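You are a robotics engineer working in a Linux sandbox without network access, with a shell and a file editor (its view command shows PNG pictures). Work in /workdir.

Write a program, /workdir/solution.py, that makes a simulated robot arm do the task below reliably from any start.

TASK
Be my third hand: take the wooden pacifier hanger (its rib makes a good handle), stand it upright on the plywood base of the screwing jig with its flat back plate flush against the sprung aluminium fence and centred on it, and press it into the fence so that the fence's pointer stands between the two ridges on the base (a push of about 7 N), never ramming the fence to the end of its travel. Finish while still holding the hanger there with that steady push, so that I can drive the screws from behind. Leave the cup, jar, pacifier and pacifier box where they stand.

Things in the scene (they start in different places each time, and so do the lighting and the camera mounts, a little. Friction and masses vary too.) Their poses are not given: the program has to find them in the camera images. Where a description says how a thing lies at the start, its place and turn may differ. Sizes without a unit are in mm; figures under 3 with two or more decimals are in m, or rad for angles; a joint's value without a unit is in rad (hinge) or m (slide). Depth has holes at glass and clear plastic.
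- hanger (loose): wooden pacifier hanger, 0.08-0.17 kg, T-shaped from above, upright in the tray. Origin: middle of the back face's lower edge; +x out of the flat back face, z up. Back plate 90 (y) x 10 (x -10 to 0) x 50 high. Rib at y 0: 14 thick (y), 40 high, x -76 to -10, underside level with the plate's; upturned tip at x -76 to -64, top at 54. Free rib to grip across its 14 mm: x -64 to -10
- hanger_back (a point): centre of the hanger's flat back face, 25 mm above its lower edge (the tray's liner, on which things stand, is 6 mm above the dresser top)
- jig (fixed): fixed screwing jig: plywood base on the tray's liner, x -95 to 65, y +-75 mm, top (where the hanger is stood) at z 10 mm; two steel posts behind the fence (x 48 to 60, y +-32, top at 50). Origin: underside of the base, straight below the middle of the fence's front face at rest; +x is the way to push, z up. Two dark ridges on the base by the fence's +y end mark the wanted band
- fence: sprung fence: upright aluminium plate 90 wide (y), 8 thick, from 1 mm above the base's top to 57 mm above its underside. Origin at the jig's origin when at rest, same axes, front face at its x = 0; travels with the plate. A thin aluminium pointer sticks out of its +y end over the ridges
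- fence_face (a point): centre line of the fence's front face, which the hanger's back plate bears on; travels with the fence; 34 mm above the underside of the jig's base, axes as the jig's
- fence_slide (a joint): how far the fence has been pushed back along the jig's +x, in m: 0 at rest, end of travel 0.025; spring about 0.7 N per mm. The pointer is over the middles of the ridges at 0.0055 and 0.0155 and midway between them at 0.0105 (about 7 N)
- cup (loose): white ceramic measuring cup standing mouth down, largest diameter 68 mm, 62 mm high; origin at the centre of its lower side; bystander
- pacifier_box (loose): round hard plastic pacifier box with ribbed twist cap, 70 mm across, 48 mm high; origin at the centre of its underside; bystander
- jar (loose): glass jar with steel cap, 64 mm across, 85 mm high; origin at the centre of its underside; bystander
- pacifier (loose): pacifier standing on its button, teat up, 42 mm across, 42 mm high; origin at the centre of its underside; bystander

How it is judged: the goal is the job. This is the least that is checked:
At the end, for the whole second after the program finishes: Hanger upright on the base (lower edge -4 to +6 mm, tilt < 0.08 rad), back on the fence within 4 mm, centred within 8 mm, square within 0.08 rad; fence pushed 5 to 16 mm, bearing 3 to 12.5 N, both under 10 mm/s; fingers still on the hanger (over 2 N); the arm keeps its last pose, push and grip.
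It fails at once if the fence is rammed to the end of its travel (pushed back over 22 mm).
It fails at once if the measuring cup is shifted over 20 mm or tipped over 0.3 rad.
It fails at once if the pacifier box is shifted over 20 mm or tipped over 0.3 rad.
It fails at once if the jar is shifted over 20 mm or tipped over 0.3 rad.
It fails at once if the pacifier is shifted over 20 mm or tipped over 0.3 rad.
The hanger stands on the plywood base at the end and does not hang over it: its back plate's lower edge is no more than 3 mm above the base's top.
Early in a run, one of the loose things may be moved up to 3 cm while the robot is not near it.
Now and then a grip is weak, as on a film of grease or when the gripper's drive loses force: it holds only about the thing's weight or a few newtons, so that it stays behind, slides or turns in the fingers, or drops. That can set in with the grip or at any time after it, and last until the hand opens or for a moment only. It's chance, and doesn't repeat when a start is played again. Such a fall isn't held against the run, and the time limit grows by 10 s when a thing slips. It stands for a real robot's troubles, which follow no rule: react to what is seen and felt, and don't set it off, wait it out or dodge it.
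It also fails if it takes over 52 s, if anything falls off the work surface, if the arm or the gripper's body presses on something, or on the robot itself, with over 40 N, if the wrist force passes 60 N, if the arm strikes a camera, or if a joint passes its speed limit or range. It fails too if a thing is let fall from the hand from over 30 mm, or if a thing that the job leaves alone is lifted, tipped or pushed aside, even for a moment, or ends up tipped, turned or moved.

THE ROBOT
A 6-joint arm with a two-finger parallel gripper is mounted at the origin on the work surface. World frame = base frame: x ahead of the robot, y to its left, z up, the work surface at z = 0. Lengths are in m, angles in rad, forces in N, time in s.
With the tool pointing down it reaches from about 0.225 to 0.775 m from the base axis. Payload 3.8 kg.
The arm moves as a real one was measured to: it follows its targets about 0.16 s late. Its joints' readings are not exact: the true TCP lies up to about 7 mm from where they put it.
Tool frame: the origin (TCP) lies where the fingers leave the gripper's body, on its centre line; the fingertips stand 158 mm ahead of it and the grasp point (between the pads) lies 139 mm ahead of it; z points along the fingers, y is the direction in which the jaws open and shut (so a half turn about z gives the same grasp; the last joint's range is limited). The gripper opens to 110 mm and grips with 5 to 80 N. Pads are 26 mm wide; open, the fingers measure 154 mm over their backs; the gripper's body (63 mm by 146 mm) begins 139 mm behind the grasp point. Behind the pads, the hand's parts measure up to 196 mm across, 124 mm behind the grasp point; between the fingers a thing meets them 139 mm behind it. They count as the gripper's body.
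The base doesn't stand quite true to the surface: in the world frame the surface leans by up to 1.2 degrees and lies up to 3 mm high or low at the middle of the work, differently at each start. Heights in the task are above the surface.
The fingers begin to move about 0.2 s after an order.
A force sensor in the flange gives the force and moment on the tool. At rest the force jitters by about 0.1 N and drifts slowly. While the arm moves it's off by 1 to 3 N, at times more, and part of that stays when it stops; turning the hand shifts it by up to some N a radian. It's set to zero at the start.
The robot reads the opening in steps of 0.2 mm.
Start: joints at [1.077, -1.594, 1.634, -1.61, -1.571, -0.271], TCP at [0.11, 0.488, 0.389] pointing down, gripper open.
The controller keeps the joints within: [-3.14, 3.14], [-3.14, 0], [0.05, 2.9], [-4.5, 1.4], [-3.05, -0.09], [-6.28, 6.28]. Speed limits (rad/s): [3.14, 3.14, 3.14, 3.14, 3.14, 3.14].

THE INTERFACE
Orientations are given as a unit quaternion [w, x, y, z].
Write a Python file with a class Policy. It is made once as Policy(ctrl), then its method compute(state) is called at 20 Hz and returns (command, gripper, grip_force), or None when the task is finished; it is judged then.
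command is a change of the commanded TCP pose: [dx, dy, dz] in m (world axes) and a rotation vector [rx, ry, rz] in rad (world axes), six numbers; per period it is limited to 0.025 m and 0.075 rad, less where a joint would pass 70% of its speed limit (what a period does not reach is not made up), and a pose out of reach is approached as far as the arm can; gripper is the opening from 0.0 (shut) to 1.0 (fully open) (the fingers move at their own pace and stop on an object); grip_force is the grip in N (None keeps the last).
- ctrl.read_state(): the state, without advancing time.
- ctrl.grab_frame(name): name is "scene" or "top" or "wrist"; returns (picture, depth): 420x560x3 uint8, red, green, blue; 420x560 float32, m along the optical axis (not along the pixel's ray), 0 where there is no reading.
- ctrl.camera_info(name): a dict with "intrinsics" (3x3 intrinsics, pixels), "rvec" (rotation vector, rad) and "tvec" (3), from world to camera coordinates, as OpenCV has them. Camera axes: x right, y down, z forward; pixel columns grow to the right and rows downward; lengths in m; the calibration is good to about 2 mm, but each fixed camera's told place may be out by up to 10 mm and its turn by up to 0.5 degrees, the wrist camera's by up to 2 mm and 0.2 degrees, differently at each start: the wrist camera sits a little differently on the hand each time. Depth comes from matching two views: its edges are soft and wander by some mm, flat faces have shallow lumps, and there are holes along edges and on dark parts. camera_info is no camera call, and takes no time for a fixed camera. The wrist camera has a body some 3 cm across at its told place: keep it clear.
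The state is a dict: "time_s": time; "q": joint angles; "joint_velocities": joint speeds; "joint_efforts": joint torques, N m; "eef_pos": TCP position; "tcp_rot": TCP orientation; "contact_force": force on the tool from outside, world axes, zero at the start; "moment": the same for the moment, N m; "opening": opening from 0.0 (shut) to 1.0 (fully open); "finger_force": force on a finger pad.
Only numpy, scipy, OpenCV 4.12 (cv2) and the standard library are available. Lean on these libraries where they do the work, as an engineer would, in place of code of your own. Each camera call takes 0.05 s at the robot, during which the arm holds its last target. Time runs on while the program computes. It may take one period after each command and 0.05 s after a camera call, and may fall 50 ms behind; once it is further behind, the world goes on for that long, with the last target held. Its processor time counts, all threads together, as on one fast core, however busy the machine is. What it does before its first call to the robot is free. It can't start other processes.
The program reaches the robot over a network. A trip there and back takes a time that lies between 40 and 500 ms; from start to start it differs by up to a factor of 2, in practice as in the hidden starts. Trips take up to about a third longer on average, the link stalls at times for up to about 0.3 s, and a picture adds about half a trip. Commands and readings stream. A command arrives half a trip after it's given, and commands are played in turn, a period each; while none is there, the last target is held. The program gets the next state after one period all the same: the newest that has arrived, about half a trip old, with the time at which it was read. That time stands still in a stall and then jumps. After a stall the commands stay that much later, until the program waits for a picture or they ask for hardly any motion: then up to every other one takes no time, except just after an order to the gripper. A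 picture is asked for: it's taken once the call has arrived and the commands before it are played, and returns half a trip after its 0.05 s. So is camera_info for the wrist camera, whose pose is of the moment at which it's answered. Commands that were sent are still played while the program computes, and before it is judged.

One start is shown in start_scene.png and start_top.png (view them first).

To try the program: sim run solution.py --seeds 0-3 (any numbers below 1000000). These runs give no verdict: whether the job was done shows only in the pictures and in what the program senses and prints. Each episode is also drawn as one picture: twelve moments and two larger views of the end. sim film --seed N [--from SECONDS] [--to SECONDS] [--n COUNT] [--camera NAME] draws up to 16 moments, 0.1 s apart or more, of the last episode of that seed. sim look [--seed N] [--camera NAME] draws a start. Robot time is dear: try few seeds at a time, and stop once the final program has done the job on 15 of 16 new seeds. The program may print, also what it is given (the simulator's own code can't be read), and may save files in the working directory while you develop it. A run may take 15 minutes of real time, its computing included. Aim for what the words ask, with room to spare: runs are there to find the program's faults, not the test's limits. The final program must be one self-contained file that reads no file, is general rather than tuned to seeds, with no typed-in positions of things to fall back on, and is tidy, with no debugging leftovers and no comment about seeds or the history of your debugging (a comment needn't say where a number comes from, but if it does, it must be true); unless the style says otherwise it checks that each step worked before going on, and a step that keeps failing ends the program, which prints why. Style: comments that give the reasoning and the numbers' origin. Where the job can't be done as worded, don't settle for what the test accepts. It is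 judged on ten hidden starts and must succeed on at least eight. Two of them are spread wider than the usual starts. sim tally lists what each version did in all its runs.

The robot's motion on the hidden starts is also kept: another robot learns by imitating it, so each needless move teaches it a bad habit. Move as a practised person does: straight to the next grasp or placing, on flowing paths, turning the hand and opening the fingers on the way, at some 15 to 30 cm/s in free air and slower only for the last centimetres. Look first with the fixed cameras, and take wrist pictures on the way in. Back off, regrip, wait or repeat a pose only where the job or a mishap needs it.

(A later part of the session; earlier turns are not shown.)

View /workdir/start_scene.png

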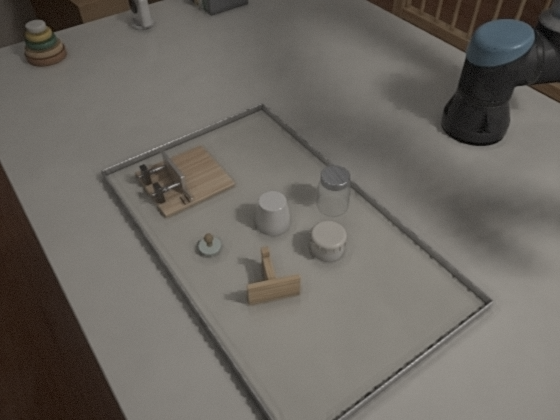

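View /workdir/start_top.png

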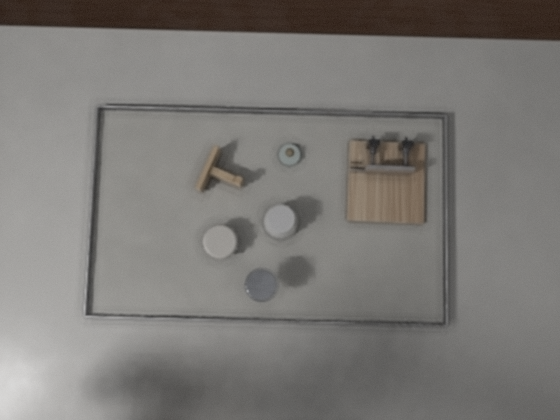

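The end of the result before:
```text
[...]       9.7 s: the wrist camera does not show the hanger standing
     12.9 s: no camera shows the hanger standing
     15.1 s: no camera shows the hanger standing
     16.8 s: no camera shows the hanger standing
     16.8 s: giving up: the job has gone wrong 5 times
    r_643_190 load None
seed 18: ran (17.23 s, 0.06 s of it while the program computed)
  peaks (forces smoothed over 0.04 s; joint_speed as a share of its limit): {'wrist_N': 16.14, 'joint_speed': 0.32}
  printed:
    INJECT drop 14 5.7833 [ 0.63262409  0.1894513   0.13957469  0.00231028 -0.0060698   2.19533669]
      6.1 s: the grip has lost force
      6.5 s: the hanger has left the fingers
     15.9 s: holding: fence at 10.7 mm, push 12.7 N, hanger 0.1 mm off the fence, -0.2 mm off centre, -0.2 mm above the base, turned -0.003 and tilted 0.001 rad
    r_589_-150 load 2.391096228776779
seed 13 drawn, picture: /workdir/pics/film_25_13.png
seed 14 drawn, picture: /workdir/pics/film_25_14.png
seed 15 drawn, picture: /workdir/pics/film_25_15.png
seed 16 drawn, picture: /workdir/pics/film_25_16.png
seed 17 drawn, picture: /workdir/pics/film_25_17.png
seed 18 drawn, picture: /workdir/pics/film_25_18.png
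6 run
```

```bash
cd /workdir; cat > dev/t4.py <<'E'
import sys,pickle,glob
sys.path.insert(0,'dev');from t1 import *
rows=[]
for a in sys.argv[1:]:
    f,ks=a.split(':');d=pickle.load(open(f'data/{f}.pkl','rb'));row=[]
    for k in map(int,ks.split(',')):
        p=d['pics'][k];im=p['frame'][0][...,::-1].copy();cv2.putText(im,'%s %d %s %.1f'%(f,k,p['name'],p['state']['time_s']),(5,15),0,.5,(0,255,255));row.append(im)
    rows.append(np.hstack(row))
cv2.imwrite('pics/a.png',np.vstack(rows))
E
python3 dev/t4.py r_593_-158:0,1,2,3 r_602_-137:2,3,4,5 r_643_190:2,3,4,7 r_627_181:2,3,4,5
```

View /workdir/pics/a.png

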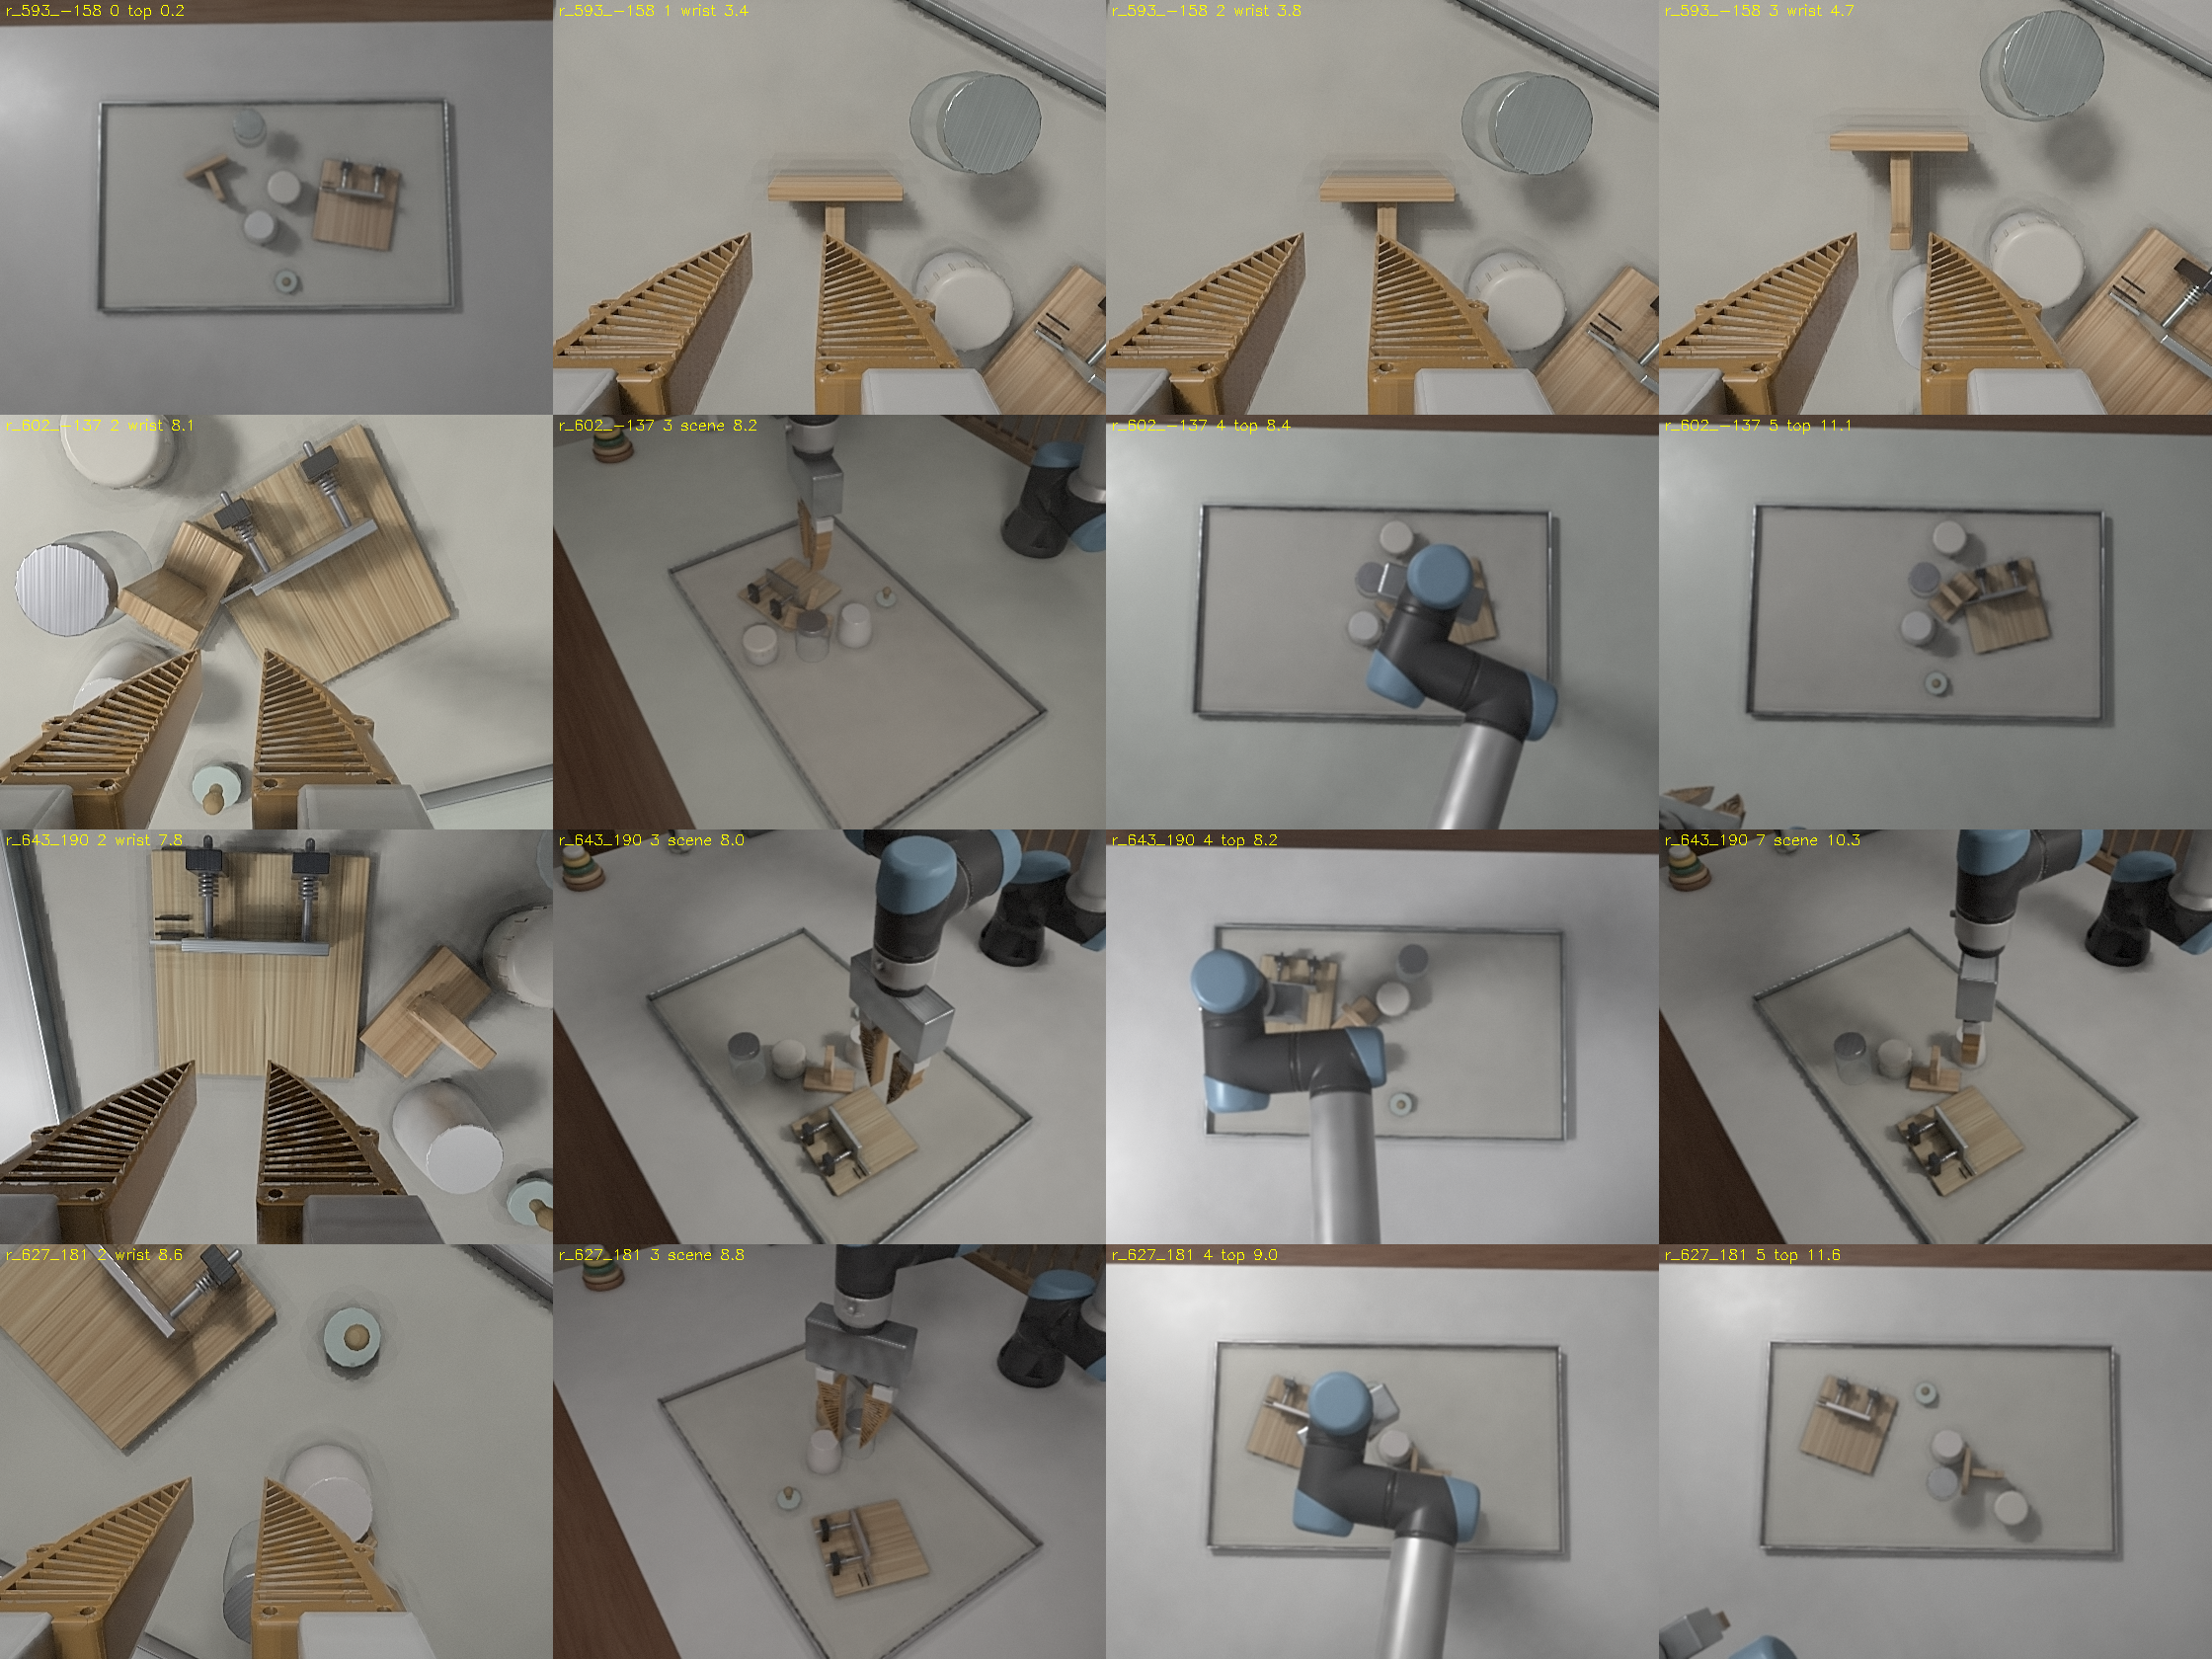

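```bash
cd /workdir; python3 - <<'E'
import sys;sys.path.insert(0,'/workdir/dev');from ed import Ed
with Ed() as r:
    r('''        # The T measures 90 by 76 mm; wooden things beyond the arm's reach are not the hanger.
        if not (0.06 < length < 0.13 and width > 0.03 and np.hypot(*points[0, :2]) < 0.85):
            continue
        # Try every turn, with the points' middle over the centre of mass, then refine the best.
''','''        # The T measures 90 by 76 mm, less if the rib is partly hidden. Wooden things beyond the
        # arm's reach are not the hanger.
        if not (0.06 < length < 0.13 and width > 0.022 and np.hypot(*points[0, :2]) < 0.85):
            continue
        # Try every turn, with the points' middle where a whole or a half-hidden T has it (22 or
        # 10 mm from the back), then refine the best.
''')
    r('''shift(0.021, 0.0, support)
                   for yaw in np.arange(0.0, 2 * np.pi, 0.13)]''','''shift(middle, 0.0, support)
                   for yaw in np.arange(0.0, 2 * np.pi, 0.13) for middle in (0.022, 0.010)]''')
    r('''def held_hanger(''','''def finger_opening(view, hanger):
    """The opening with which the fingers fit between the rib and whatever stands beside it."""
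    x, y, z = view.points_in(hanger)[view.low & ~view.wood].T
    beside = (x > -0.05) & (x < -0.012) & (abs(y) > 0.013) & (z > 0.008) & (z < TALLEST + 0.005)
    if beside.sum() < 50:
        return APPROACH_OPENING
    # The fingers thicken from a point to 22 mm over about 8 cm; 3 mm more are kept free.
    room = np.percentile(abs(y[beside]) - 0.3 * z[beside], 2) - 0.003
    return float(np.clip(2 * room, RIB_WIDTH + 0.008, APPROACH_OPENING))


def held_hanger(''')
    r("        self.opening = APPROACH_OPENING\n        self.hold","        self.opening = FULL_OPENING\n        self.hold")
    a=r.s.index('    def job(self)');b=r.s.index('    # -- Senses --')
    r.s=r.s[:a]+'''    def job(self):
        try:
            self.survey()
            for attempt in range(TRIES):
                try:
                    if not self.holding():
                        if attempt > 0:
                            yield from self.search()
                        yield from self.pick()
                        yield from self.carry()
                    yield from self.seat()
                    return
                except Mishap as mishap:
                    self.say(mishap)
            raise GiveUp(f"the job has gone wrong {TRIES} times")
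        except GiveUp as reason:
            self.say(f"giving up: {reason}")

'''+r.s[b:]
    a=r.s.index('    def survey(self)');b=r.s.index('    def pick(self)')
    r.s=r.s[:a]+'''    def survey(self):
        for name in ("top", "scene", "top", "scene"):
            view = self.look(name)
            self.jig = find_jig(view)
            if self.jig is not None:
                self.liner = liner_plane(view, self.jig[:2, 3], FIXED_NOISE)
                self.hanger = find_hanger(view, self.liner, FIXED_NOISE, self.jig)
                if self.hanger is not None:
                    self.skyline = Skyline(view, self.liner)
                    return
        raise GiveUp("the fixed cameras do not show both the jig and the hanger")

    def sighted(self, name):
        """Whether this camera shows the hanger standing; if so, its pose is noted."""
        view = self.look(name)
        if name == "wrist":
            found = find_hanger(view, self.liner, WRIST_NOISE, self.jig)
        else:   # a fixed camera has its own idea of the liner's height
            liner = liner_plane(view, self.jig[:2, 3], FIXED_NOISE)
            found = find_hanger(view, liner, FIXED_NOISE, self.jig)
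        if found is not None:
            self.hanger = found
        return found is not None

    def search(self):
        """Find the hanger again after a mishap, stepping out of the picture only if need be."""
        self.opening = max(self.opening, APPROACH_OPENING)
        yield from self.follow(stroke(upward(max(0.0, LOOK_HEIGHT - self.place[2]))))
        self.opening = FULL_OPENING
        yield from self.settle()
        if any(self.sighted(name) for name in ("wrist", "scene", "top")):
            return
        # 35 cm towards the start takes hand and forearm off the spot, as seen from above.
        away = np.r_[self.home[:3] - self.place[:3], np.zeros(3)]
        yield from self.follow(self.traverse(away * min(1.0, 0.35 / np.linalg.norm(away))))
        yield from self.settle()
        if not any(self.sighted(name) for name in ("top", "scene")):
            raise GiveUp("no camera shows the hanger standing; it has probably fallen over")

'''+r.s[b:]
    r('''        # Look from 3 cm behind the grip, where the fingers do not hide the rib. Of the ways to turn
        # the hand, take the one that is shortest together with the later turn to the jig.
        spot = apply(self.hanger, GRIP_POINT - [0.03, 0.0, 0.0])
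''','''        # Look from 3 cm behind the grip, with the fingers still wide so that they hide nothing.
        spot = apply(self.hanger, GRIP_POINT - [0.03, 0.0, 0.0])
        spot[:2] *= min(1.0, 0.75 / np.hypot(*spot[:2]))    # the arm reaches about 0.775 m
        # Turn the hand the way that is shortest together with the later turn to the jig.
''')
    r('''        self.hanger = found

        # Line up''','''        self.hanger = found
        self.opening = finger_opening(view, found)

        # Line up''')
    r("path[swept > 0.006]","path[swept > 0.003]")
    r('''        if not (yield from self.wait(arrived, 1.2)):''','''        yield from self.wait(lambda: False, 0.15)   # before the lag is over, a short move is not seen
        if not (yield from self.wait(arrived, 1.2)):''')
    r('''        self.tare = self.force()    # the sensor drifts as the hand turns, and it turns no further
''','''        if self.tare is None:       # taken in the air; it holds while the hand turns no further
            self.tare = self.force()
''')
    r('''        yield from self.follow(steps)

    def inspect''','''        self.tare = None
        yield from self.follow(steps)

    def inspect''')
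E
cat > dev/t5.py <<'E'
import sys,pickle,glob
sys.path.insert(0,'dev');from t1 import *
import solution as S
fh=S.fit_hanger;sh=[]
def f2(*a): r=fh(*a);sh.append(round(float(r[1]),2));return r
S.fit_hanger=f2
def warmth(p):
    colour = cv2.GaussianBlur(p['frame'][0].astype(np.float32), (0, 0), 0.7);sample = colour[::6, ::6].reshape(-1, 3)
    tint = (sample[:, 0] - sample[:, 2]) / (sample.sum(axis=1) + 1.0)
    r,g,b=cv2.split(colour / np.median(sample[tint <= np.median(tint)], axis=0));return (r-b)/((r+g+b)/3+.05)
np.set_printoptions(precision=2)
for f in sorted(glob.glob('data/r_*.pkl')):
    d=pickle.load(open(f,'rb'));sh.clear();o=f[5:-4].ljust(11)
    p=d['pics'][0];v=View(p['frame'],p['K'],p['camera']);J=find_jig(v);L=liner_plane(v,J[:2,3],.003);H=find_hanger(v,L,.003,J);w=warmth(p)
    q=v.points_in(J);o+=f" top base {np.percentile(w[(abs(q[...,0]+.05)<.035)&(abs(q[...,1])<.06)&v.low],[2,50])} hang {np.median(w[(hanger_distance(v.points_in(H))<.001)&v.low]):.2f}"
    p=d['pics'][1];v=View(p['frame'],p['K'],p['camera']);L=liner_plane(v,H[:2,3],.0012);H2=find_hanger(v,L,.0012,J);w=warmth(p)
    q=v.points_in(H2);o+=f" | wrist hang {np.percentile(w[(hanger_distance(q)<.001)&v.low&(q[...,2]>.035)],[5,50])} liner {np.percentile(w[v.low&(abs(q[...,2])<.002)],[50,99])} open {finger_opening(v,H2)*1e3:.0f} d {(H2[:2,3]-H[:2,3])*1e3}"
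    p=d['pics'][-1]
    if p['name']=='wrist':
      try:
        v=View(p['frame'],p['K'],p['camera']);J2,sl=measure_jig(v,p['jig']);q=v.points_in(J2);w=warmth(p)
        o+=f" fence {np.percentile(w[(abs(q[...,0]-sl-.004)<.0025)&(abs(q[...,1])<.04)&(abs(q[...,2]-.047)<.003)],[50,95])}"
        held_hanger(v,p['tool'],p['tool']@np.linalg.inv(p['hold']),J2,sl,[0,2])
      except Mishap as e:o+=str(e)
    print(o,sh)
E
python3 dev/t5.py
```

```text
r_499_-145  top base [0.25 0.27] hang 0.25 | wrist hang [0.27 0.36] liner [0.   0.07] open 38 d [13.11 -7.8 ] fence [-0.05 -0.03] [1.0, 0.98, 0.99]
r_521_-222  top base [0.23 0.25] hang 0.22 | wrist hang [0.22 0.34] liner [0.01 0.05] open 38 d [-8.77 -6.53] fence [-0.03 -0.02] [1.0, 0.98, 0.94]
r_533_104   top base [0.22 0.24] hang 0.28 | wrist hang [0.3  0.41] liner [0.02 0.13] open 38 d [ 2.72 25.49] fence [-0.03  0.01] [0.99, 0.98, 0.99]
r_552_157   top base [0.23 0.25] hang 0.27 | wrist hang [0.28 0.39] liner [0.01 0.07] open 38 d [ -0.05 -19.14] fence [-0.06  0.02] [1.0, 0.97, 0.99]
r_569_168   top base [0.19 0.21] hang 0.23 | wrist hang [0.21 0.36] liner [0.01 0.08] open 36 d [11.55  9.49] fence [-0.06 -0.02] [1.0, 0.97, 0.99]
r_584_184   top base [0.19 0.22] hang 0.20 | wrist hang [0.22 0.35] liner [0.   0.11] open 38 d [17.16  2.75] fence [-0.01  0.04] [1.0, 0.97, 0.99]
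r_585_199   top base [0.24 0.26] hang 0.26 | wrist hang [0.28 0.37] liner [0.01 0.06] open 38 d [ 21.53 -10.18] fence [-0.02  0.02] [0.99, 0.97, 0.99]
r_589_-150  top base [0.24 0.26] hang 0.22 | wrist hang [0.25 0.34] liner [0.01 0.06] open 38 d [-3.29 18.06] fence [-0.05 -0.03] [1.0, 0.98, 0.99]
r_593_-158  top base [0.22 0.25] hang 0.21 | wrist hang [0.24 0.33] liner [0.01 0.07] open 22 d [-19.47 -39.14] fence [-0.04 -0.01] [1.0, 0.97, 0.99]
r_602_-137  top base [0.21 0.25] hang 0.22 | wrist hang [0.18 0.29] liner [0.   0.04] open 22 d [ 21.13 -20.07]the fence does not show [1.0, 0.98]
r_620_-107  top base [0.24 0.27] hang 0.25 | wrist hang [0.21 0.33] liner [0.   0.08] open 38 d [ 3.21 -3.51] fence [0.04 0.1 ] [0.98, 0.98, 0.99]
r_627_181   top base [0.22 0.24] hang 0.21 | wrist hang [0.25 0.3 ] liner [0.01 0.05] open 38 d [-5.95 -4.76] fence [-0.    0.02] [1.0, 0.98, 0.99]
r_630_-130  top base [0.23 0.26] hang 0.20 | wrist hang [0.25 0.32] liner [0.01 0.06] open 38 d [-20.4    1.65] fence [-0.01  0.03] [0.99, 0.99, 0.99]
r_639_-208  top base [0.26 0.28] hang 0.25 | wrist hang [0.28 0.34] liner [0.01 0.08] open 38 d [-21.44  -8.33] fence [-0.05  0.  ] [1.0, 0.95, 1.0]
r_639_69    top base [0.22 0.25] hang 0.27 | wrist hang [0.29 0.38] liner [0.   0.07] open 38 d [ 0.22 12.03] fence [-0.05 -0.01] [0.99, 0.99, 0.99]
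r_643_190   top base [0.2  0.22] hang 0.21 | wrist hang [0.2  0.33] liner [0.   0.05] open 38 d [ 3.82 -9.84] [0.98, 0.97]
r_667_-229  top base [0.25 0.27] hang 0.26 | wrist hang [0.23 0.33] liner [0.   0.04] open 38 d [ -2.51 -15.99] fence [-0.    0.04] [0.99, 0.97, 0.99]
```

```bash
cd /workdir; python3 - <<'E'
import sys;sys.path.insert(0,'/workdir/dev');from ed import Ed
with Ed() as r:
    r('''    x, y, z = view.points_in(hanger)[view.low & ~view.wood].T
    beside = (x > -0.05) & (x < -0.012) & (abs(y) > 0.013) & (z > 0.008) & (z < TALLEST + 0.005)
''','''    x, y, z = cv2.split(view.points_in(hanger))
    # Depth smears out from the edges of the fingers and of the hanger, which are all "wood".
    smeared = cv2.dilate((view.wood & (z > 0.02)).astype(np.uint8), np.ones((17, 17), np.uint8)) > 0
    beside = (view.low & ~smeared & (x > -0.05) & (x < -0.012) & (abs(y) > RIB_WIDTH / 2)
              & (z > 0.012) & (z < TALLEST + 0.005))
''')
    r('''WOOD = 0.11                 # warmth (see View) measured about 0 on the liner, 0.2-0.35 on wood
WRIST_NOISE, FIXED_NOISE = 0.0012, 0.003    # roughness of the depth, near and far
''','''# Warmth (see View) above which a pixel is wood. From the wrist, wood was measured at about 0.3 and
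# the shiny fence at up to 0.1; the fixed cameras are paler, with wood at 0.2 and the liner at 0.
WRIST_WOOD, FIXED_WOOD = 0.17, 0.11
WRIST_NOISE, FIXED_NOISE = 0.0012, 0.003    # roughness of the depth, near and far
''')
    r("def __init__(self, frame, intrinsics, camera):","def __init__(self, frame, intrinsics, camera, wood):")
    r("+ 0.05) > WOOD","+ 0.05) > wood")
    r("self.tool() @ self.mount)","self.tool() @ self.mount, WRIST_WOOD)")
    r('self.camera_pose(info))\n\n    # -- Motion','self.camera_pose(info), FIXED_WOOD)\n\n    # -- Motion')
E
sed -i "s/View(p\['frame'\],p\['K'\],p\['camera'\])/View(p['frame'],p['K'],p['camera'],WRIST_WOOD if p['name']=='wrist' else FIXED_WOOD)/g" dev/t[2-5].py
sed -i 's/^        held_hanger(v,p/        o+=f" base {np.percentile(w[v.low\&(abs(q[...,2])<.002)\&(abs(q[...,1])<.07)\&(q[...,0]<.06)\&(q[...,0]>-.05)],[5,25,50])} sl {sl*1e3:.1f}"\n&/' dev/t5.py
python3 dev/t5.py | cut -c1-11,42-; python3 dev/t4.py r_602_-137:0,1 r_620_-107:2,3
```

View /workdir/pics/a.png

```text
r_499_-145 5 | wrist hang [0.27 0.36] liner [0.   0.07] open 38 d [13.21 -7.64] fence [-0.05 -0.03] base [0.25 0.3  0.33] sl 10.1 [1.0, 0.99, 0.99]
r_521_-222 2 | wrist hang [0.22 0.34] liner [0.01 0.05] open 38 d [-8.71 -6.45] fence [-0.03 -0.01] base [0.25 0.28 0.29] sl 10.5 [1.0, 0.97, 0.94]
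r_533_104  8 | wrist hang [0.29 0.41] liner [0.02 0.13] open 38 d [ 2.95 25.57] fence [-0.03 -0.01] base [0.21 0.24 0.26] sl 10.0 [0.99, 0.99, 1.0]
r_552_157  7 | wrist hang [0.28 0.39] liner [0.01 0.07] open 38 d [  0.1  -19.13] fence [-0.06  0.03] base [0.22 0.27 0.3 ] sl 10.4 [1.0, 0.96, 1.0]
r_569_168  3 | wrist hang [0.22 0.36] liner [0.01 0.08] open 38 d [11.4   9.42] fence [-0.06 -0.02] base [0.21 0.23 0.25] sl 10.8 [1.0, 0.96, 0.99]
r_584_184  0 | wrist hang [0.22 0.35] liner [0.   0.11] open 38 d [17.7   3.06] fence [-0.01  0.04] base [0.22 0.27 0.29] sl 10.1 [1.0, 0.96, 0.99]
r_585_199  6 | wrist hang [0.28 0.37] liner [0.01 0.06] open 38 d [ 21.63 -10.08] fence [-0.02  0.01] base [0.23 0.27 0.29] sl 9.5 [0.99, 0.97, 0.98]
r_589_-150 2 | wrist hang [0.25 0.34] liner [0.01 0.06] open 38 d [-3.16 18.07] fence [-0.05 -0.03] base [0.24 0.27 0.3 ] sl 10.8 [1.0, 0.99, 0.99]
r_593_-158 1 | wrist hang [0.24 0.33] liner [0.01 0.07] open 38 d [-19.45 -39.2 ] fence [-0.04 -0.01] base [0.23 0.27 0.31] sl 10.9 [1.0, 0.97, 0.99]
r_602_-137 2 | wrist hang [0.18 0.3 ] liner [0.   0.04] open 38 d [ 21.53 -20.12]the fence does not show [1.0, 0.99]
r_620_-107 5 | wrist hang [0.22 0.33] liner [0.   0.08] open 38 d [ 3.   -3.17] fence [0.04 0.1 ] base [0.26 0.28 0.3 ] sl 11.1 [0.98, 0.99, 1.0]
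r_627_181  1 | wrist hang [0.25 0.3 ] liner [0.01 0.05] open 38 d [-6.12 -4.79] fence [-0.    0.02] base [0.24 0.28 0.3 ] sl 10.5 [1.0, 0.99, 1.0]
r_630_-130 0 | wrist hang [0.26 0.32] liner [0.01 0.06] open 38 d [-20.38   1.69] fence [-0.01  0.03] base [0.27 0.3  0.33] sl 11.0 [0.99, 0.99, 0.99]
r_639_-208 5 | wrist hang [0.28 0.34] liner [0.01 0.08] open 38 d [-21.56  -8.38] fence [-0.05 -0.  ] base [0.28 0.3  0.32] sl 10.7 [1.0, 0.95, 0.99]
r_639_69   7 | wrist hang [0.29 0.38] liner [0.   0.07] open 38 d [ 0.11 12.05] fence [-0.05 -0.01] base [0.2  0.24 0.28] sl 8.2 [0.99, 0.99, 0.99]
r_643_190  1 | wrist hang [0.2  0.33] liner [0.   0.05] open 38 d [  4.02 -10.02] [0.98, 0.97]
r_667_-229 6 | wrist hang [0.23 0.33] liner [0.   0.04] open 38 d [ -2.76 -15.95] fence [-0.    0.04] base [0.26 0.29 0.32] sl 10.7 [0.99, 0.99, 0.99]
```

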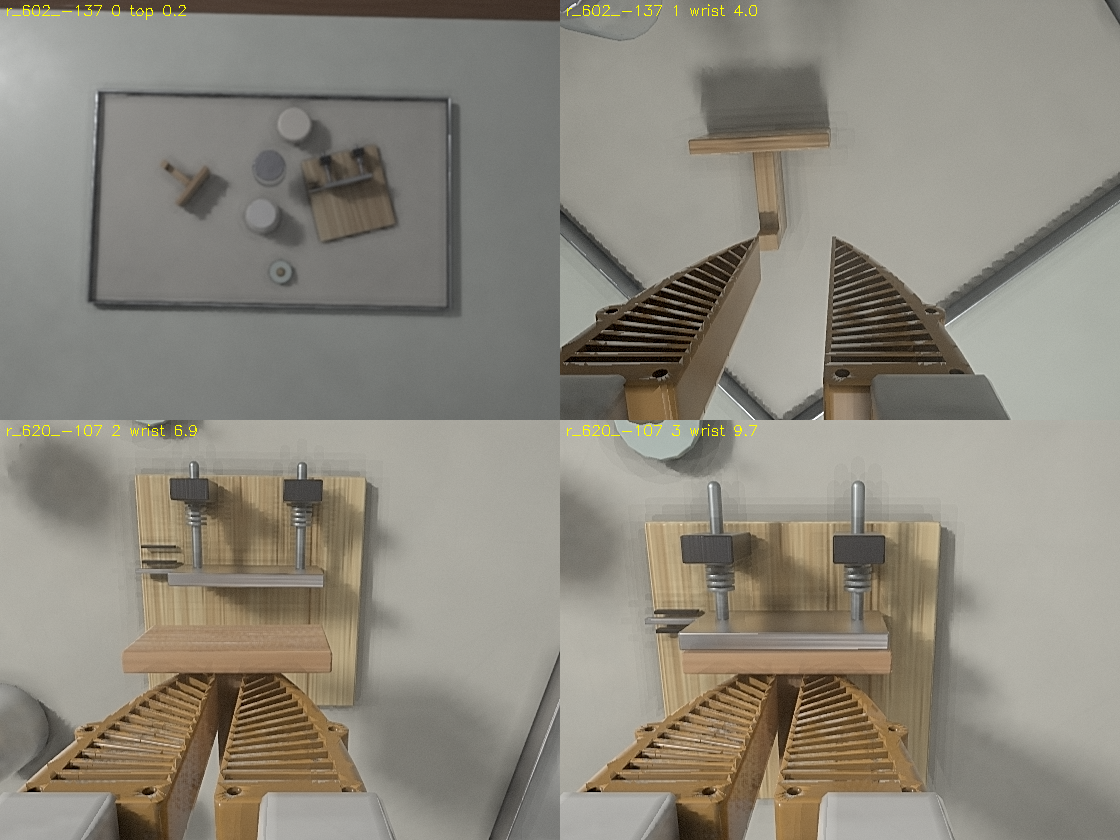

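```bash
cd /workdir; python3 - <<'E'
import sys;sys.path.insert(0,'/workdir/dev');from ed import Ed
with Ed() as r: r("WRIST_WOOD, FIXED_WOOD = 0.17","WRIST_WOOD, FIXED_WOOD = 0.15")
E
cat > dev/hook_slip.py <<'E'
_Q=Policy
class Policy(_Q):
    n=0;done=False;left=0
    def feel_grip(s):      # mimic grease: the finger force gives nothing away
        if not s.holding(): raise Mishap("the hanger has left the fingers")
    def compute(s,st):
        r=super().compute(st)
        if r is None: return r
        if not s.done and s.where().startswith(WHERE):
            s.n+=1
            if s.n==AT: s.done=True;s.left=LEN;print('INJECT',WHERE,st['time_s'])
        if s.left: s.left-=1; return r[0],OPEN/110,r[2]
        return r
E
mk(){ (cat dev/run.py; echo "WHERE,AT,LEN,OPEN=$2"; cat dev/hook_slip.py) > dev/$1.py; }
mk s1 "'seat/press',14,4,15"; mk s2 "'carry',14,1,14.2"; mk s3 "'seat/set_down',12,3,16"
sim run dev/s1.py --seeds 19; sim run dev/s2.py --seeds 20-21; sim run dev/s3.py --seeds 22
```

```text
seed 19: ran (21.48 s, 0.05 s of it while the program computed)
  peaks (forces smoothed over 0.04 s; joint_speed as a share of its limit): {'wrist_N': 21.99, 'joint_speed': 0.47}
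  printed:
    INJECT seat/press 10.075
     11.7 s: the hanger has slipped by 2.7 mm and 0.00 rad
     11.7 s: gripping anew on the base
     14.4 s: the hanger has slipped by 2.9 mm and 0.05 rad
     15.8 s: gripping anew on the base
     20.1 s: holding: fence at 11.1 mm, push 15.1 N, hanger 0.2 mm off the fence, -0.3 mm off centre, -0.2 mm above the base, turned -0.002 and tilted 0.001 rad
    r_574_-159 load 5.553168121807169
seed 19 drawn, picture: /workdir/pics/film_26_19.png
1 run
seed 20: ran (11.26 s)
  peaks (forces smoothed over 0.04 s; joint_speed as a share of its limit): {'wrist_N': 14.2, 'joint_speed': 0.29}
  printed:
    INJECT carry 5.2833
      9.9 s: holding: fence at 10.9 mm, push 11.2 N, hanger 0.2 mm off the fence, -0.0 mm off centre, -0.1 mm above the base, turned -0.001 and tilted 0.002 rad
    r_621_-183 load 1.8800776541493642
seed 21: ran (14.67 s, 0.05 s of it while the program computed)
  peaks (forces smoothed over 0.04 s; joint_speed as a share of its limit): {'wrist_N': 17.55, 'joint_speed': 0.48}
  printed:
    INJECT carry 6.575
     13.3 s: holding: fence at 10.7 mm, push 13.2 N, hanger 0.1 mm off the fence, -0.0 mm off centre, 0.0 mm above the base, turned -0.002 and tilted 0.002 rad
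    r_576_129 load 5.268666994251342
seed 20 drawn, picture: /workdir/pics/film_28_20.png
seed 21 drawn, picture: /workdir/pics/film_28_21.png
2 run
seed 22: stopped at 9.52 s: the force at the wrist passed 60 N (9.52 s, 0.05 s of it while the program computed)
  peaks (forces smoothed over 0.04 s; joint_speed as a share of its limit): {'wrist_N': 63.33, 'joint_speed': 0.38}
  printed:
      8.4 s: the hanger has slipped by 4.8 mm and 0.05 rad
    INJECT seat/set_down 8.9667
seed 22 drawn, picture: /workdir/pics/film_29_22.png
1 run
```

```bash
cd /workdir; sim film --seed 22 --from 8.0 --to 9.5 --n 16 --camera wrist; python3 dev/t2.py r_574_-159; python3 dev/lg.py r_574_-159 3 9.5 21; python3 dev/t4.py r_574_-159:3,4,5
```

View /workdir/pics/a.png

```text
picture: /workdir/pics/part_0_22.png
r_574_-159
  t 7.4 jig [ 559.8 -169.    12.5] [ 0.015  0.002 -0.322] slide -0.11 inhand [-0.3  0.  -0.4] [0.    0.007 0.   ] nominal in jig [-19.4  14.1  72.7]
  t 10.8 jig [ 561.  -169.2   12.8] [ 0.017  0.003 -0.321] slide 7.13 inhand [-1.9 -0.   0.5] [ 0.  0. -0.] nominal in jig [11.2 -0.2 -0.7]
  t 11.7 jig [ 560.9 -169.2   12.8] [ 0.016  0.002 -0.321] slide 10.48 inhand [-4.5  0.   0.5] [-0.  0.  0.] nominal in jig [14.5 -0.2 -0.7]
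  t 13.4 jig [ 560.7 -169.3   12.8] [ 0.017  0.004 -0.321] slide -0.83 inhand [-2.1 -0.   0.3] [ 0.    -0.042 -0.   ] nominal in jig [ 0.6 -0.  -0.4]
  t 14.4 jig [ 560.7 -169.3   12.6] [ 0.017  0.002 -0.322] slide -0.88 inhand [-1.2  0.  -0.1] [ 0.    -0.051 -0.   ] nominal in jig [ 0.1 -0.1  0.2]
  t 16.5 jig [ 560.7 -169.2   12.8] [ 0.016  0.003 -0.322] slide -0.47 inhand [-0.9 -0.   0.1] [ 0.    -0.065 -0.   ] nominal in jig [-8.8 -0.  -0.4]
  t 17.6 jig [ 560.4 -169.2   12.6] [ 0.017  0.001 -0.323] slide -0.10 inhand [-0.5  0.  -0.2] [-0.    -0.008  0.   ] nominal in jig [-9.2  0.1  0.1]
  t 20.1 jig [ 561.  -169.2   12.7] [ 0.017  0.002 -0.321] slide 11.12 inhand [-1.5  0.   0. ] [-0.  0.  0.] nominal in jig [12.4 -0.3 -0.2]
9.63 seat/press/slide_by/follow         [ 533.1 -160.5   39.4] yaw -0.32 v 0.02 dz 0.1 [-0.8 -0.8  3.3] op 12.5 ff 25.0
9.78 seat/press/slide_by/follow         [ 537.  -161.8   39.4] yaw -0.32 v 0.03 dz 0.2 [-1.1 -0.8  3.2] op 12.5 ff 25.0
9.93 seat/press/slide_by/follow         [ 541.  -163.2   39.4] yaw -0.32 v 0.03 dz 0.2 [-0.4 -1.3  2.6] op 12.5 ff 25.0
10.07 seat/press/slide_by/follow         [ 544.9 -164.5   39.4] yaw -0.32 v 0.03 dz 0.2 [-2.1 -0.9  3.5] op 12.5 ff 25.0
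10.23 seat/press/slide_by/follow         [ 547.4 -165.3   39.4] yaw -0.32 v 0.01 dz 0.1 [-7.  -0.5  7.4] op 12.5 ff 25.0
10.38 seat/press/slide_by/settle/wait    [ 547.6 -165.4   39.4] yaw -0.32 v 0.00 dz 0.1 [-9.5  0.9  9.5] op 12.5 ff 25.0
10.52 seat/press/slide_by/settle/wait    [ 547.6 -165.4   39.4] yaw -0.32 v 0.00 dz -0.1 [-6.6 -0.4  3.1] op 14.7 ff 3.4
10.63 seat/press/slide_by/follow         [ 547.6 -165.4   39.4] yaw -0.32 v 0.00 dz -0.2 [-6.8  0.5  3. ] op 12.5 ff 26.6
10.89 seat/press/slide_by/follow         [ 547.9 -165.5   39.4] yaw -0.32 v 0.01 dz -0.2 [-6.8  0.5  2.9] op 12.5 ff 26.7
11.05 seat/press/slide_by/follow         [ 549.9 -166.1   39.4] yaw -0.32 v 0.02 dz -0.2 [-7.   0.6  3.1] op 12.5 ff 26.8
11.19 seat/press/slide_by/follow         [ 550.8 -166.4   39.4] yaw -0.32 v 0.00 dz -0.2 [-7.4  0.5  3.4] op 12.5 ff 26.9
11.25 seat/press/slide_by/settle/wait    [ 550.8 -166.4   39.4] yaw -0.32 v 0.00 dz -0.2 [-7.9  0.5  4. ] op 12.5 ff 27.1
11.35 seat/press/slide_by/settle/wait    [ 550.8 -166.4   39.4] yaw -0.32 v 0.00 dz -0.2 [-8.2  1.3  4.5] op 12.5 ff 27.4
11.49 seat/regrip/slide_by/follow        [ 550.8 -166.4   39.4] yaw -0.32 v 0.00 dz -0.2 [-9.3  1.3  5.4] op 12.5 ff 27.8
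11.87 seat/regrip/slide_by/follow        [ 549.1 -165.9   39.4] yaw -0.32 v 0.02 dz -0.2 [-9.3  1.4  5.5] op 11.9 ff 52.2
12.00 seat/regrip/slide_by/follow        [ 545.1 -164.5   39.4] yaw -0.32 v 0.03 dz -0.2 [-7.5  0.5  3.7] op 11.9 ff 51.8
12.16 seat/regrip/slide_by/follow        [ 540.9 -163.1   39.4] yaw -0.32 v 0.03 dz -0.3 [-4.3 -0.9  1.6] op 11.9 ff 51.4
12.32 seat/regrip/slide_by/follow        [ 537.4 -162.    39.4] yaw -0.32 v 0.02 dz -0.3 [-2.2 -1.6 -0.9] op 11.9 ff 51.2
12.47 seat/regrip/slide_by/follow        [ 536.6 -161.7   39.4] yaw -0.32 v 0.00 dz -0.3 [ 0.1 -1.9 -2.2] op 11.9 ff 51.0
12.52 seat/regrip/slide_by/settle/wait   [ 536.6 -161.7   39.4] yaw -0.32 v 0.00 dz -0.2 [ 1.1 -2.4 -2.3] op 11.9 ff 50.9
12.61 seat/regrip/slide_by/settle/wait   [ 536.6 -161.7   39.4] yaw -0.32 v 0.00 dz -0.1 [ 0.9 -2.3 -2.2] op 11.9 ff 51.0
12.77 seat/regrip/release/wait           [ 536.6 -161.7   39.4] yaw -0.32 v 0.00 dz -0.1 [ 1.  -2.  -1.7] op 11.9 ff 51.0
12.91 seat/regrip/release/wait           [ 536.6 -161.7   39.4] yaw -0.32 v 0.00 dz -0.1 [ 1.1 -1.8 -1.7] op 11.9 ff 51.0
13.07 seat/regrip/release/wait           [ 536.6 -161.7   39.4] yaw -0.32 v 0.00 dz -0.1 [ 1.1 -1.8 -1.5] op 11.9 ff 51.0
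13.22 seat/regrip/follow                 [ 536.6 -161.7   39.4] yaw -0.32 v 0.00 dz -0.1 [ 1.  -2.  -0.2] op 35.0 ff 0.2
13.57 seat/regrip/follow                 [ 536.  -161.6   39.9] yaw -0.32 v 0.00 dz -0.5 [ 0.8 -1.6 -0.3] op 38.0 ff 0.2
13.63 seat/regrip/grip/wait              [ 536.  -161.6   39.9] yaw -0.32 v 0.00 dz -0.5 [ 1.  -1.8 -0.3] op 38.0 ff 0.1
13.73 seat/regrip/grip/wait              [ 536.  -161.6   39.9] yaw -0.32 v 0.00 dz -0.4 [ 1.2 -1.7 -0.4] op 38.0 ff 0.0
13.88 seat/regrip/grip/wait              [ 536.  -161.6   39.9] yaw -0.32 v 0.00 dz -0.1 [ 1.1 -1.8 -0.3] op 38.0 ff 0.0
14.03 seat/regrip/grip/wait              [ 536.  -161.6   39.9] yaw -0.32 v 0.00 dz -0.0 [ 0.9 -1.6 -0. ] op 18.1 ff 0.0
14.07 seat/settle/wait                   [ 536.  -161.6   39.9] yaw -0.32 v 0.00 dz -0.0 [ 1.2 -1.5 -0.4] op 12.5 ff 25.0
14.18 seat/settle/wait                   [ 536.  -161.6   39.9] yaw -0.32 v 0.00 dz -0.0 [ 1.2 -1.6 -0.4] op 12.5 ff 25.0
14.22 seat/set_down/follow               [ 535.9 -161.5   40. ] yaw -0.32 v 0.00 dz -0.1 [ 1.3 -1.6 -0.5] op 12.5 ff 25.0
14.56 seat/set_down/follow               [ 532.5 -160.4   40.9] yaw -0.32 v 0.05 dz -1.1 [ 1.3 -1.7 -0.3] op 12.5 ff 25.0
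14.69 seat/set_down/follow               [ 529.  -159.2   41. ] yaw -0.32 v 0.00 dz -1.1 [ 1.  -1.8 -1.1] op 11.9 ff 50.0
14.75 seat/set_down/settle/wait          [ 529.  -159.2   41. ] yaw -0.32 v 0.00 dz -1.0 [ 0.4 -1.7 -2. ] op 11.9 ff 50.0
14.79 seat/set_down/settle/wait          [ 529.  -159.2   41. ] yaw -0.32 v 0.00 dz -0.8 [ 1.1 -2.2 -1.2] op 11.9 ff 50.0
15.00 seat/set_down/settle/wait          [ 529.  -159.2   41. ] yaw -0.32 v 0.00 dz -0.2 [ 1.9 -1.9 -0.5] op 11.9 ff 50.0
15.16 seat/set_down/settle/wait          [ 529.  -159.2   41. ] yaw -0.32 v 0.00 dz -0.2 [ 2.5 -1.9 -0.9] op 11.9 ff 50.0
15.21 seat/set_down/follow               [ 529.  -159.2   40.9] yaw -0.32 v 0.00 dz -0.0 [ 2.  -2.1 -1. ] op 11.9 ff 50.0
15.31 seat/set_down/follow               [ 529.  -159.2   40.6] yaw -0.32 v 0.00 dz 0.2 [ 2.4 -2.2 -0.4] op 11.9 ff 50.0
15.46 seat/set_down/settle/wait          [ 529.  -159.2   40.4] yaw -0.32 v 0.00 dz 0.4 [ 1.8 -2.   0.5] op 11.9 ff 50.0
15.61 seat/set_down/follow               [ 529.  -159.2   40.4] yaw -0.32 v 0.00 dz 0.3 [-0.3 -0.8  5.8] op 11.9 ff 50.0
15.74 seat/set_down/follow               [ 529.  -159.2   40.8] yaw -0.32 v 0.00 dz -0.1 [-1.8 -0.4  8.1] op 11.9 ff 50.0
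15.81 seat/regrip/release/wait           [ 529.  -159.2   40.8] yaw -0.32 v 0.00 dz -0.1 [-1.8 -0.1  8.2] op 11.9 ff 50.0
15.90 seat/regrip/release/wait           [ 529.  -159.2   40.8] yaw -0.32 v 0.00 dz -0.1 [-0.9 -0.8  5.9] op 11.9 ff 50.0
16.06 seat/regrip/release/wait           [ 529.  -159.2   40.8] yaw -0.32 v 0.00 dz -0.0 [ 0.8 -1.5  2.7] op 11.9 ff 50.0
16.20 seat/regrip/release/wait           [ 529.  -159.2   40.8] yaw -0.32 v 0.00 dz -0.2 [ 1.5 -2.1 -0.9] op 27.7 ff 0.0
16.25 seat/regrip/follow                 [ 528.9 -159.2   40.8] yaw -0.32 v 0.00 dz -0.2 [ 1.4 -2.  -0.4] op 34.3 ff 0.0
16.58 seat/regrip/follow                 [ 527.9 -158.8   40.3] yaw -0.32 v 0.01 dz 0.3 [ 1.4 -1.9 -0.5] op 38.0 ff 0.0
16.73 seat/regrip/follow                 [ 526.9 -158.5   39.7] yaw -0.32 v 0.00 dz 0.8 [ 2.  -2.  -0.2] op 38.0 ff 0.0
16.78 seat/regrip/grip/wait              [ 526.9 -158.5   39.7] yaw -0.32 v 0.00 dz 0.8 [ 1.7 -2.2  0. ] op 38.0 ff 0.0
16.88 seat/regrip/grip/wait              [ 526.9 -158.5   39.7] yaw -0.32 v 0.00 dz 0.4 [ 0.7 -2.3 -1. ] op 38.0 ff 0.0
17.03 seat/regrip/grip/wait              [ 526.9 -158.5   39.7] yaw -0.32 v 0.00 dz 0.1 [ 1.2 -2.1 -0.7] op 38.0 ff 0.0
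17.18 seat/regrip/grip/wait              [ 526.9 -158.5   39.7] yaw -0.32 v 0.00 dz 0.0 [ 1.5 -2.1 -0.5] op 21.2 ff 0.0
17.23 seat/settle/wait                   [ 526.9 -158.5   39.7] yaw -0.32 v 0.00 dz -0.0 [ 1.4 -2.  -0.4] op 12.5 ff 25.0
17.32 seat/settle/wait                   [ 526.9 -158.5   39.7] yaw -0.32 v 0.00 dz -0.0 [ 1.3 -2.1 -0.2] op 12.5 ff 25.0
17.38 seat/set_down/follow               [ 527.3 -158.6   39.7] yaw -0.32 v 0.01 dz -0.0 [ 1.2 -2.  -0.2] op 12.5 ff 25.0
17.70 seat/set_down/follow               [ 531.1 -159.9   40. ] yaw -0.32 v 0.04 dz -0.3 [ 1.3 -1.8 -0.1] op 12.5 ff 25.0
17.80 seat/set_down/settle/wait          [ 531.5 -160.    40.1] yaw -0.32 v 0.00 dz -0.4 [ 0.6 -1.7  0.4] op 12.5 ff 25.0
17.85 seat/set_down/settle/wait          [ 531.5 -160.    40.1] yaw -0.32 v 0.00 dz -0.3 [ 0.3 -2.1 -0.6] op 12.5 ff 25.0
18.00 seat/set_down/settle/wait          [ 531.5 -160.    40.1] yaw -0.32 v 0.00 dz -0.2 [ 0.8 -2.2 -1.7] op 12.5 ff 25.0
18.14 seat/set_down/follow               [ 531.5 -160.    39.9] yaw -0.32 v 0.00 dz -0.0 [ 0.8 -1.8 -2. ] op 12.5 ff 25.0
18.30 seat/set_down/follow               [ 531.5 -160.    39.6] yaw -0.32 v 0.00 dz 0.4 [ 0.7 -1.8 -2. ] op 12.5 ff 25.0
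18.45 seat/set_down/follow               [ 531.5 -160.    39.2] yaw -0.32 v 0.00 dz 0.6 [ 0.8 -1.8 -1.9] op 12.5 ff 25.0
18.50 seat/set_down/settle/wait          [ 531.5 -160.    39.2] yaw -0.32 v 0.00 dz 0.6 [ 0.2 -1.5  0.1] op 12.5 ff 25.0
18.60 seat/set_down/settle/wait          [ 531.5 -160.    39.2] yaw -0.32 v 0.00 dz 0.5 [-1.1 -1.2  2.7] op 12.5 ff 25.0
18.65 seat/press/slide_by/follow         [ 531.5 -160.    39.2] yaw -0.32 v 0.00 dz 0.4 [-1.3 -0.9  4.2] op 12.5 ff 25.0
18.75 seat/press/slide_by/follow         [ 532.2 -160.3   39.2] yaw -0.32 v 0.01 dz 0.4 [-2.  -0.5  5.8] op 12.5 ff 25.0
18.89 seat/press/slide_by/follow         [ 535.5 -161.4   39.2] yaw -0.32 v 0.03 dz 0.4 [-2.5 -0.5  6.6] op 12.5 ff 25.0
19.04 seat/press/slide_by/follow         [ 539.4 -162.7   39.2] yaw -0.32 v 0.03 dz 0.4 [-2.2 -0.8  6.5] op 12.5 ff 25.0
19.19 seat/press/slide_by/follow         [ 543.4 -164.    39.2] yaw -0.32 v 0.03 dz 0.4 [-2.5 -0.2  6.2] op 12.5 ff 25.0
19.34 seat/press/slide_by/follow         [ 547.2 -165.3   39.2] yaw -0.32 v 0.02 dz 0.4 [-5.8  0.8  8.9] op 12.5 ff 25.0
19.50 seat/press/slide_by/follow         [ 548.7 -165.8   39.2] yaw -0.32 v 0.00 dz 0.4 [-8.8  1.4 12.1] op 12.5 ff 25.0
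19.60 seat/press/slide_by/settle/wait    [ 548.7 -165.8   39.2] yaw -0.32 v 0.00 dz 0.3 [-10.7   2.7  13.7] op 12.5 ff 25.0
19.65 seat/press/slide_by/settle/wait    [ 548.7 -165.8   39.2] yaw -0.32 v 0.00 dz 0.3 [-11.8   2.4  14.3] op 12.5 ff 25.0
19.80 seat/press/slide_by/settle/wait    [ 548.7 -165.8   39.2] yaw -0.32 v 0.00 dz 0.3 [-13.3   2.5  15.6] op 12.5 ff 25.0
19.85                                    [ 548.7 -165.8   39.2] yaw -0.32 v 0.00 dz 0.3 [-13.5   2.6  16. ] op 12.5 ff 25.0
```

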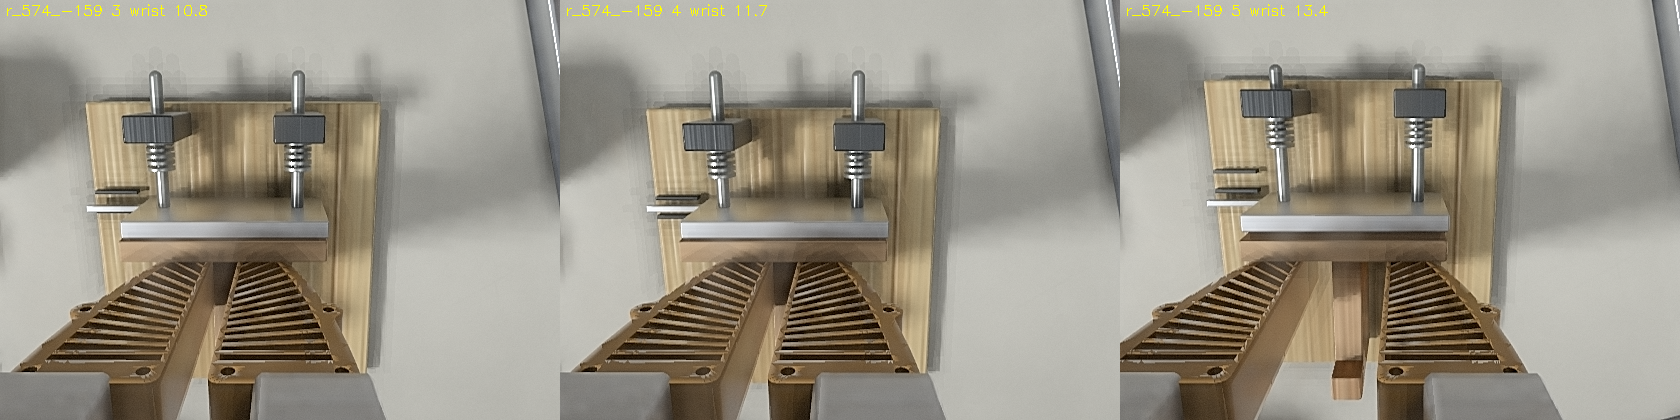

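View /workdir/pics/part_0_22.png

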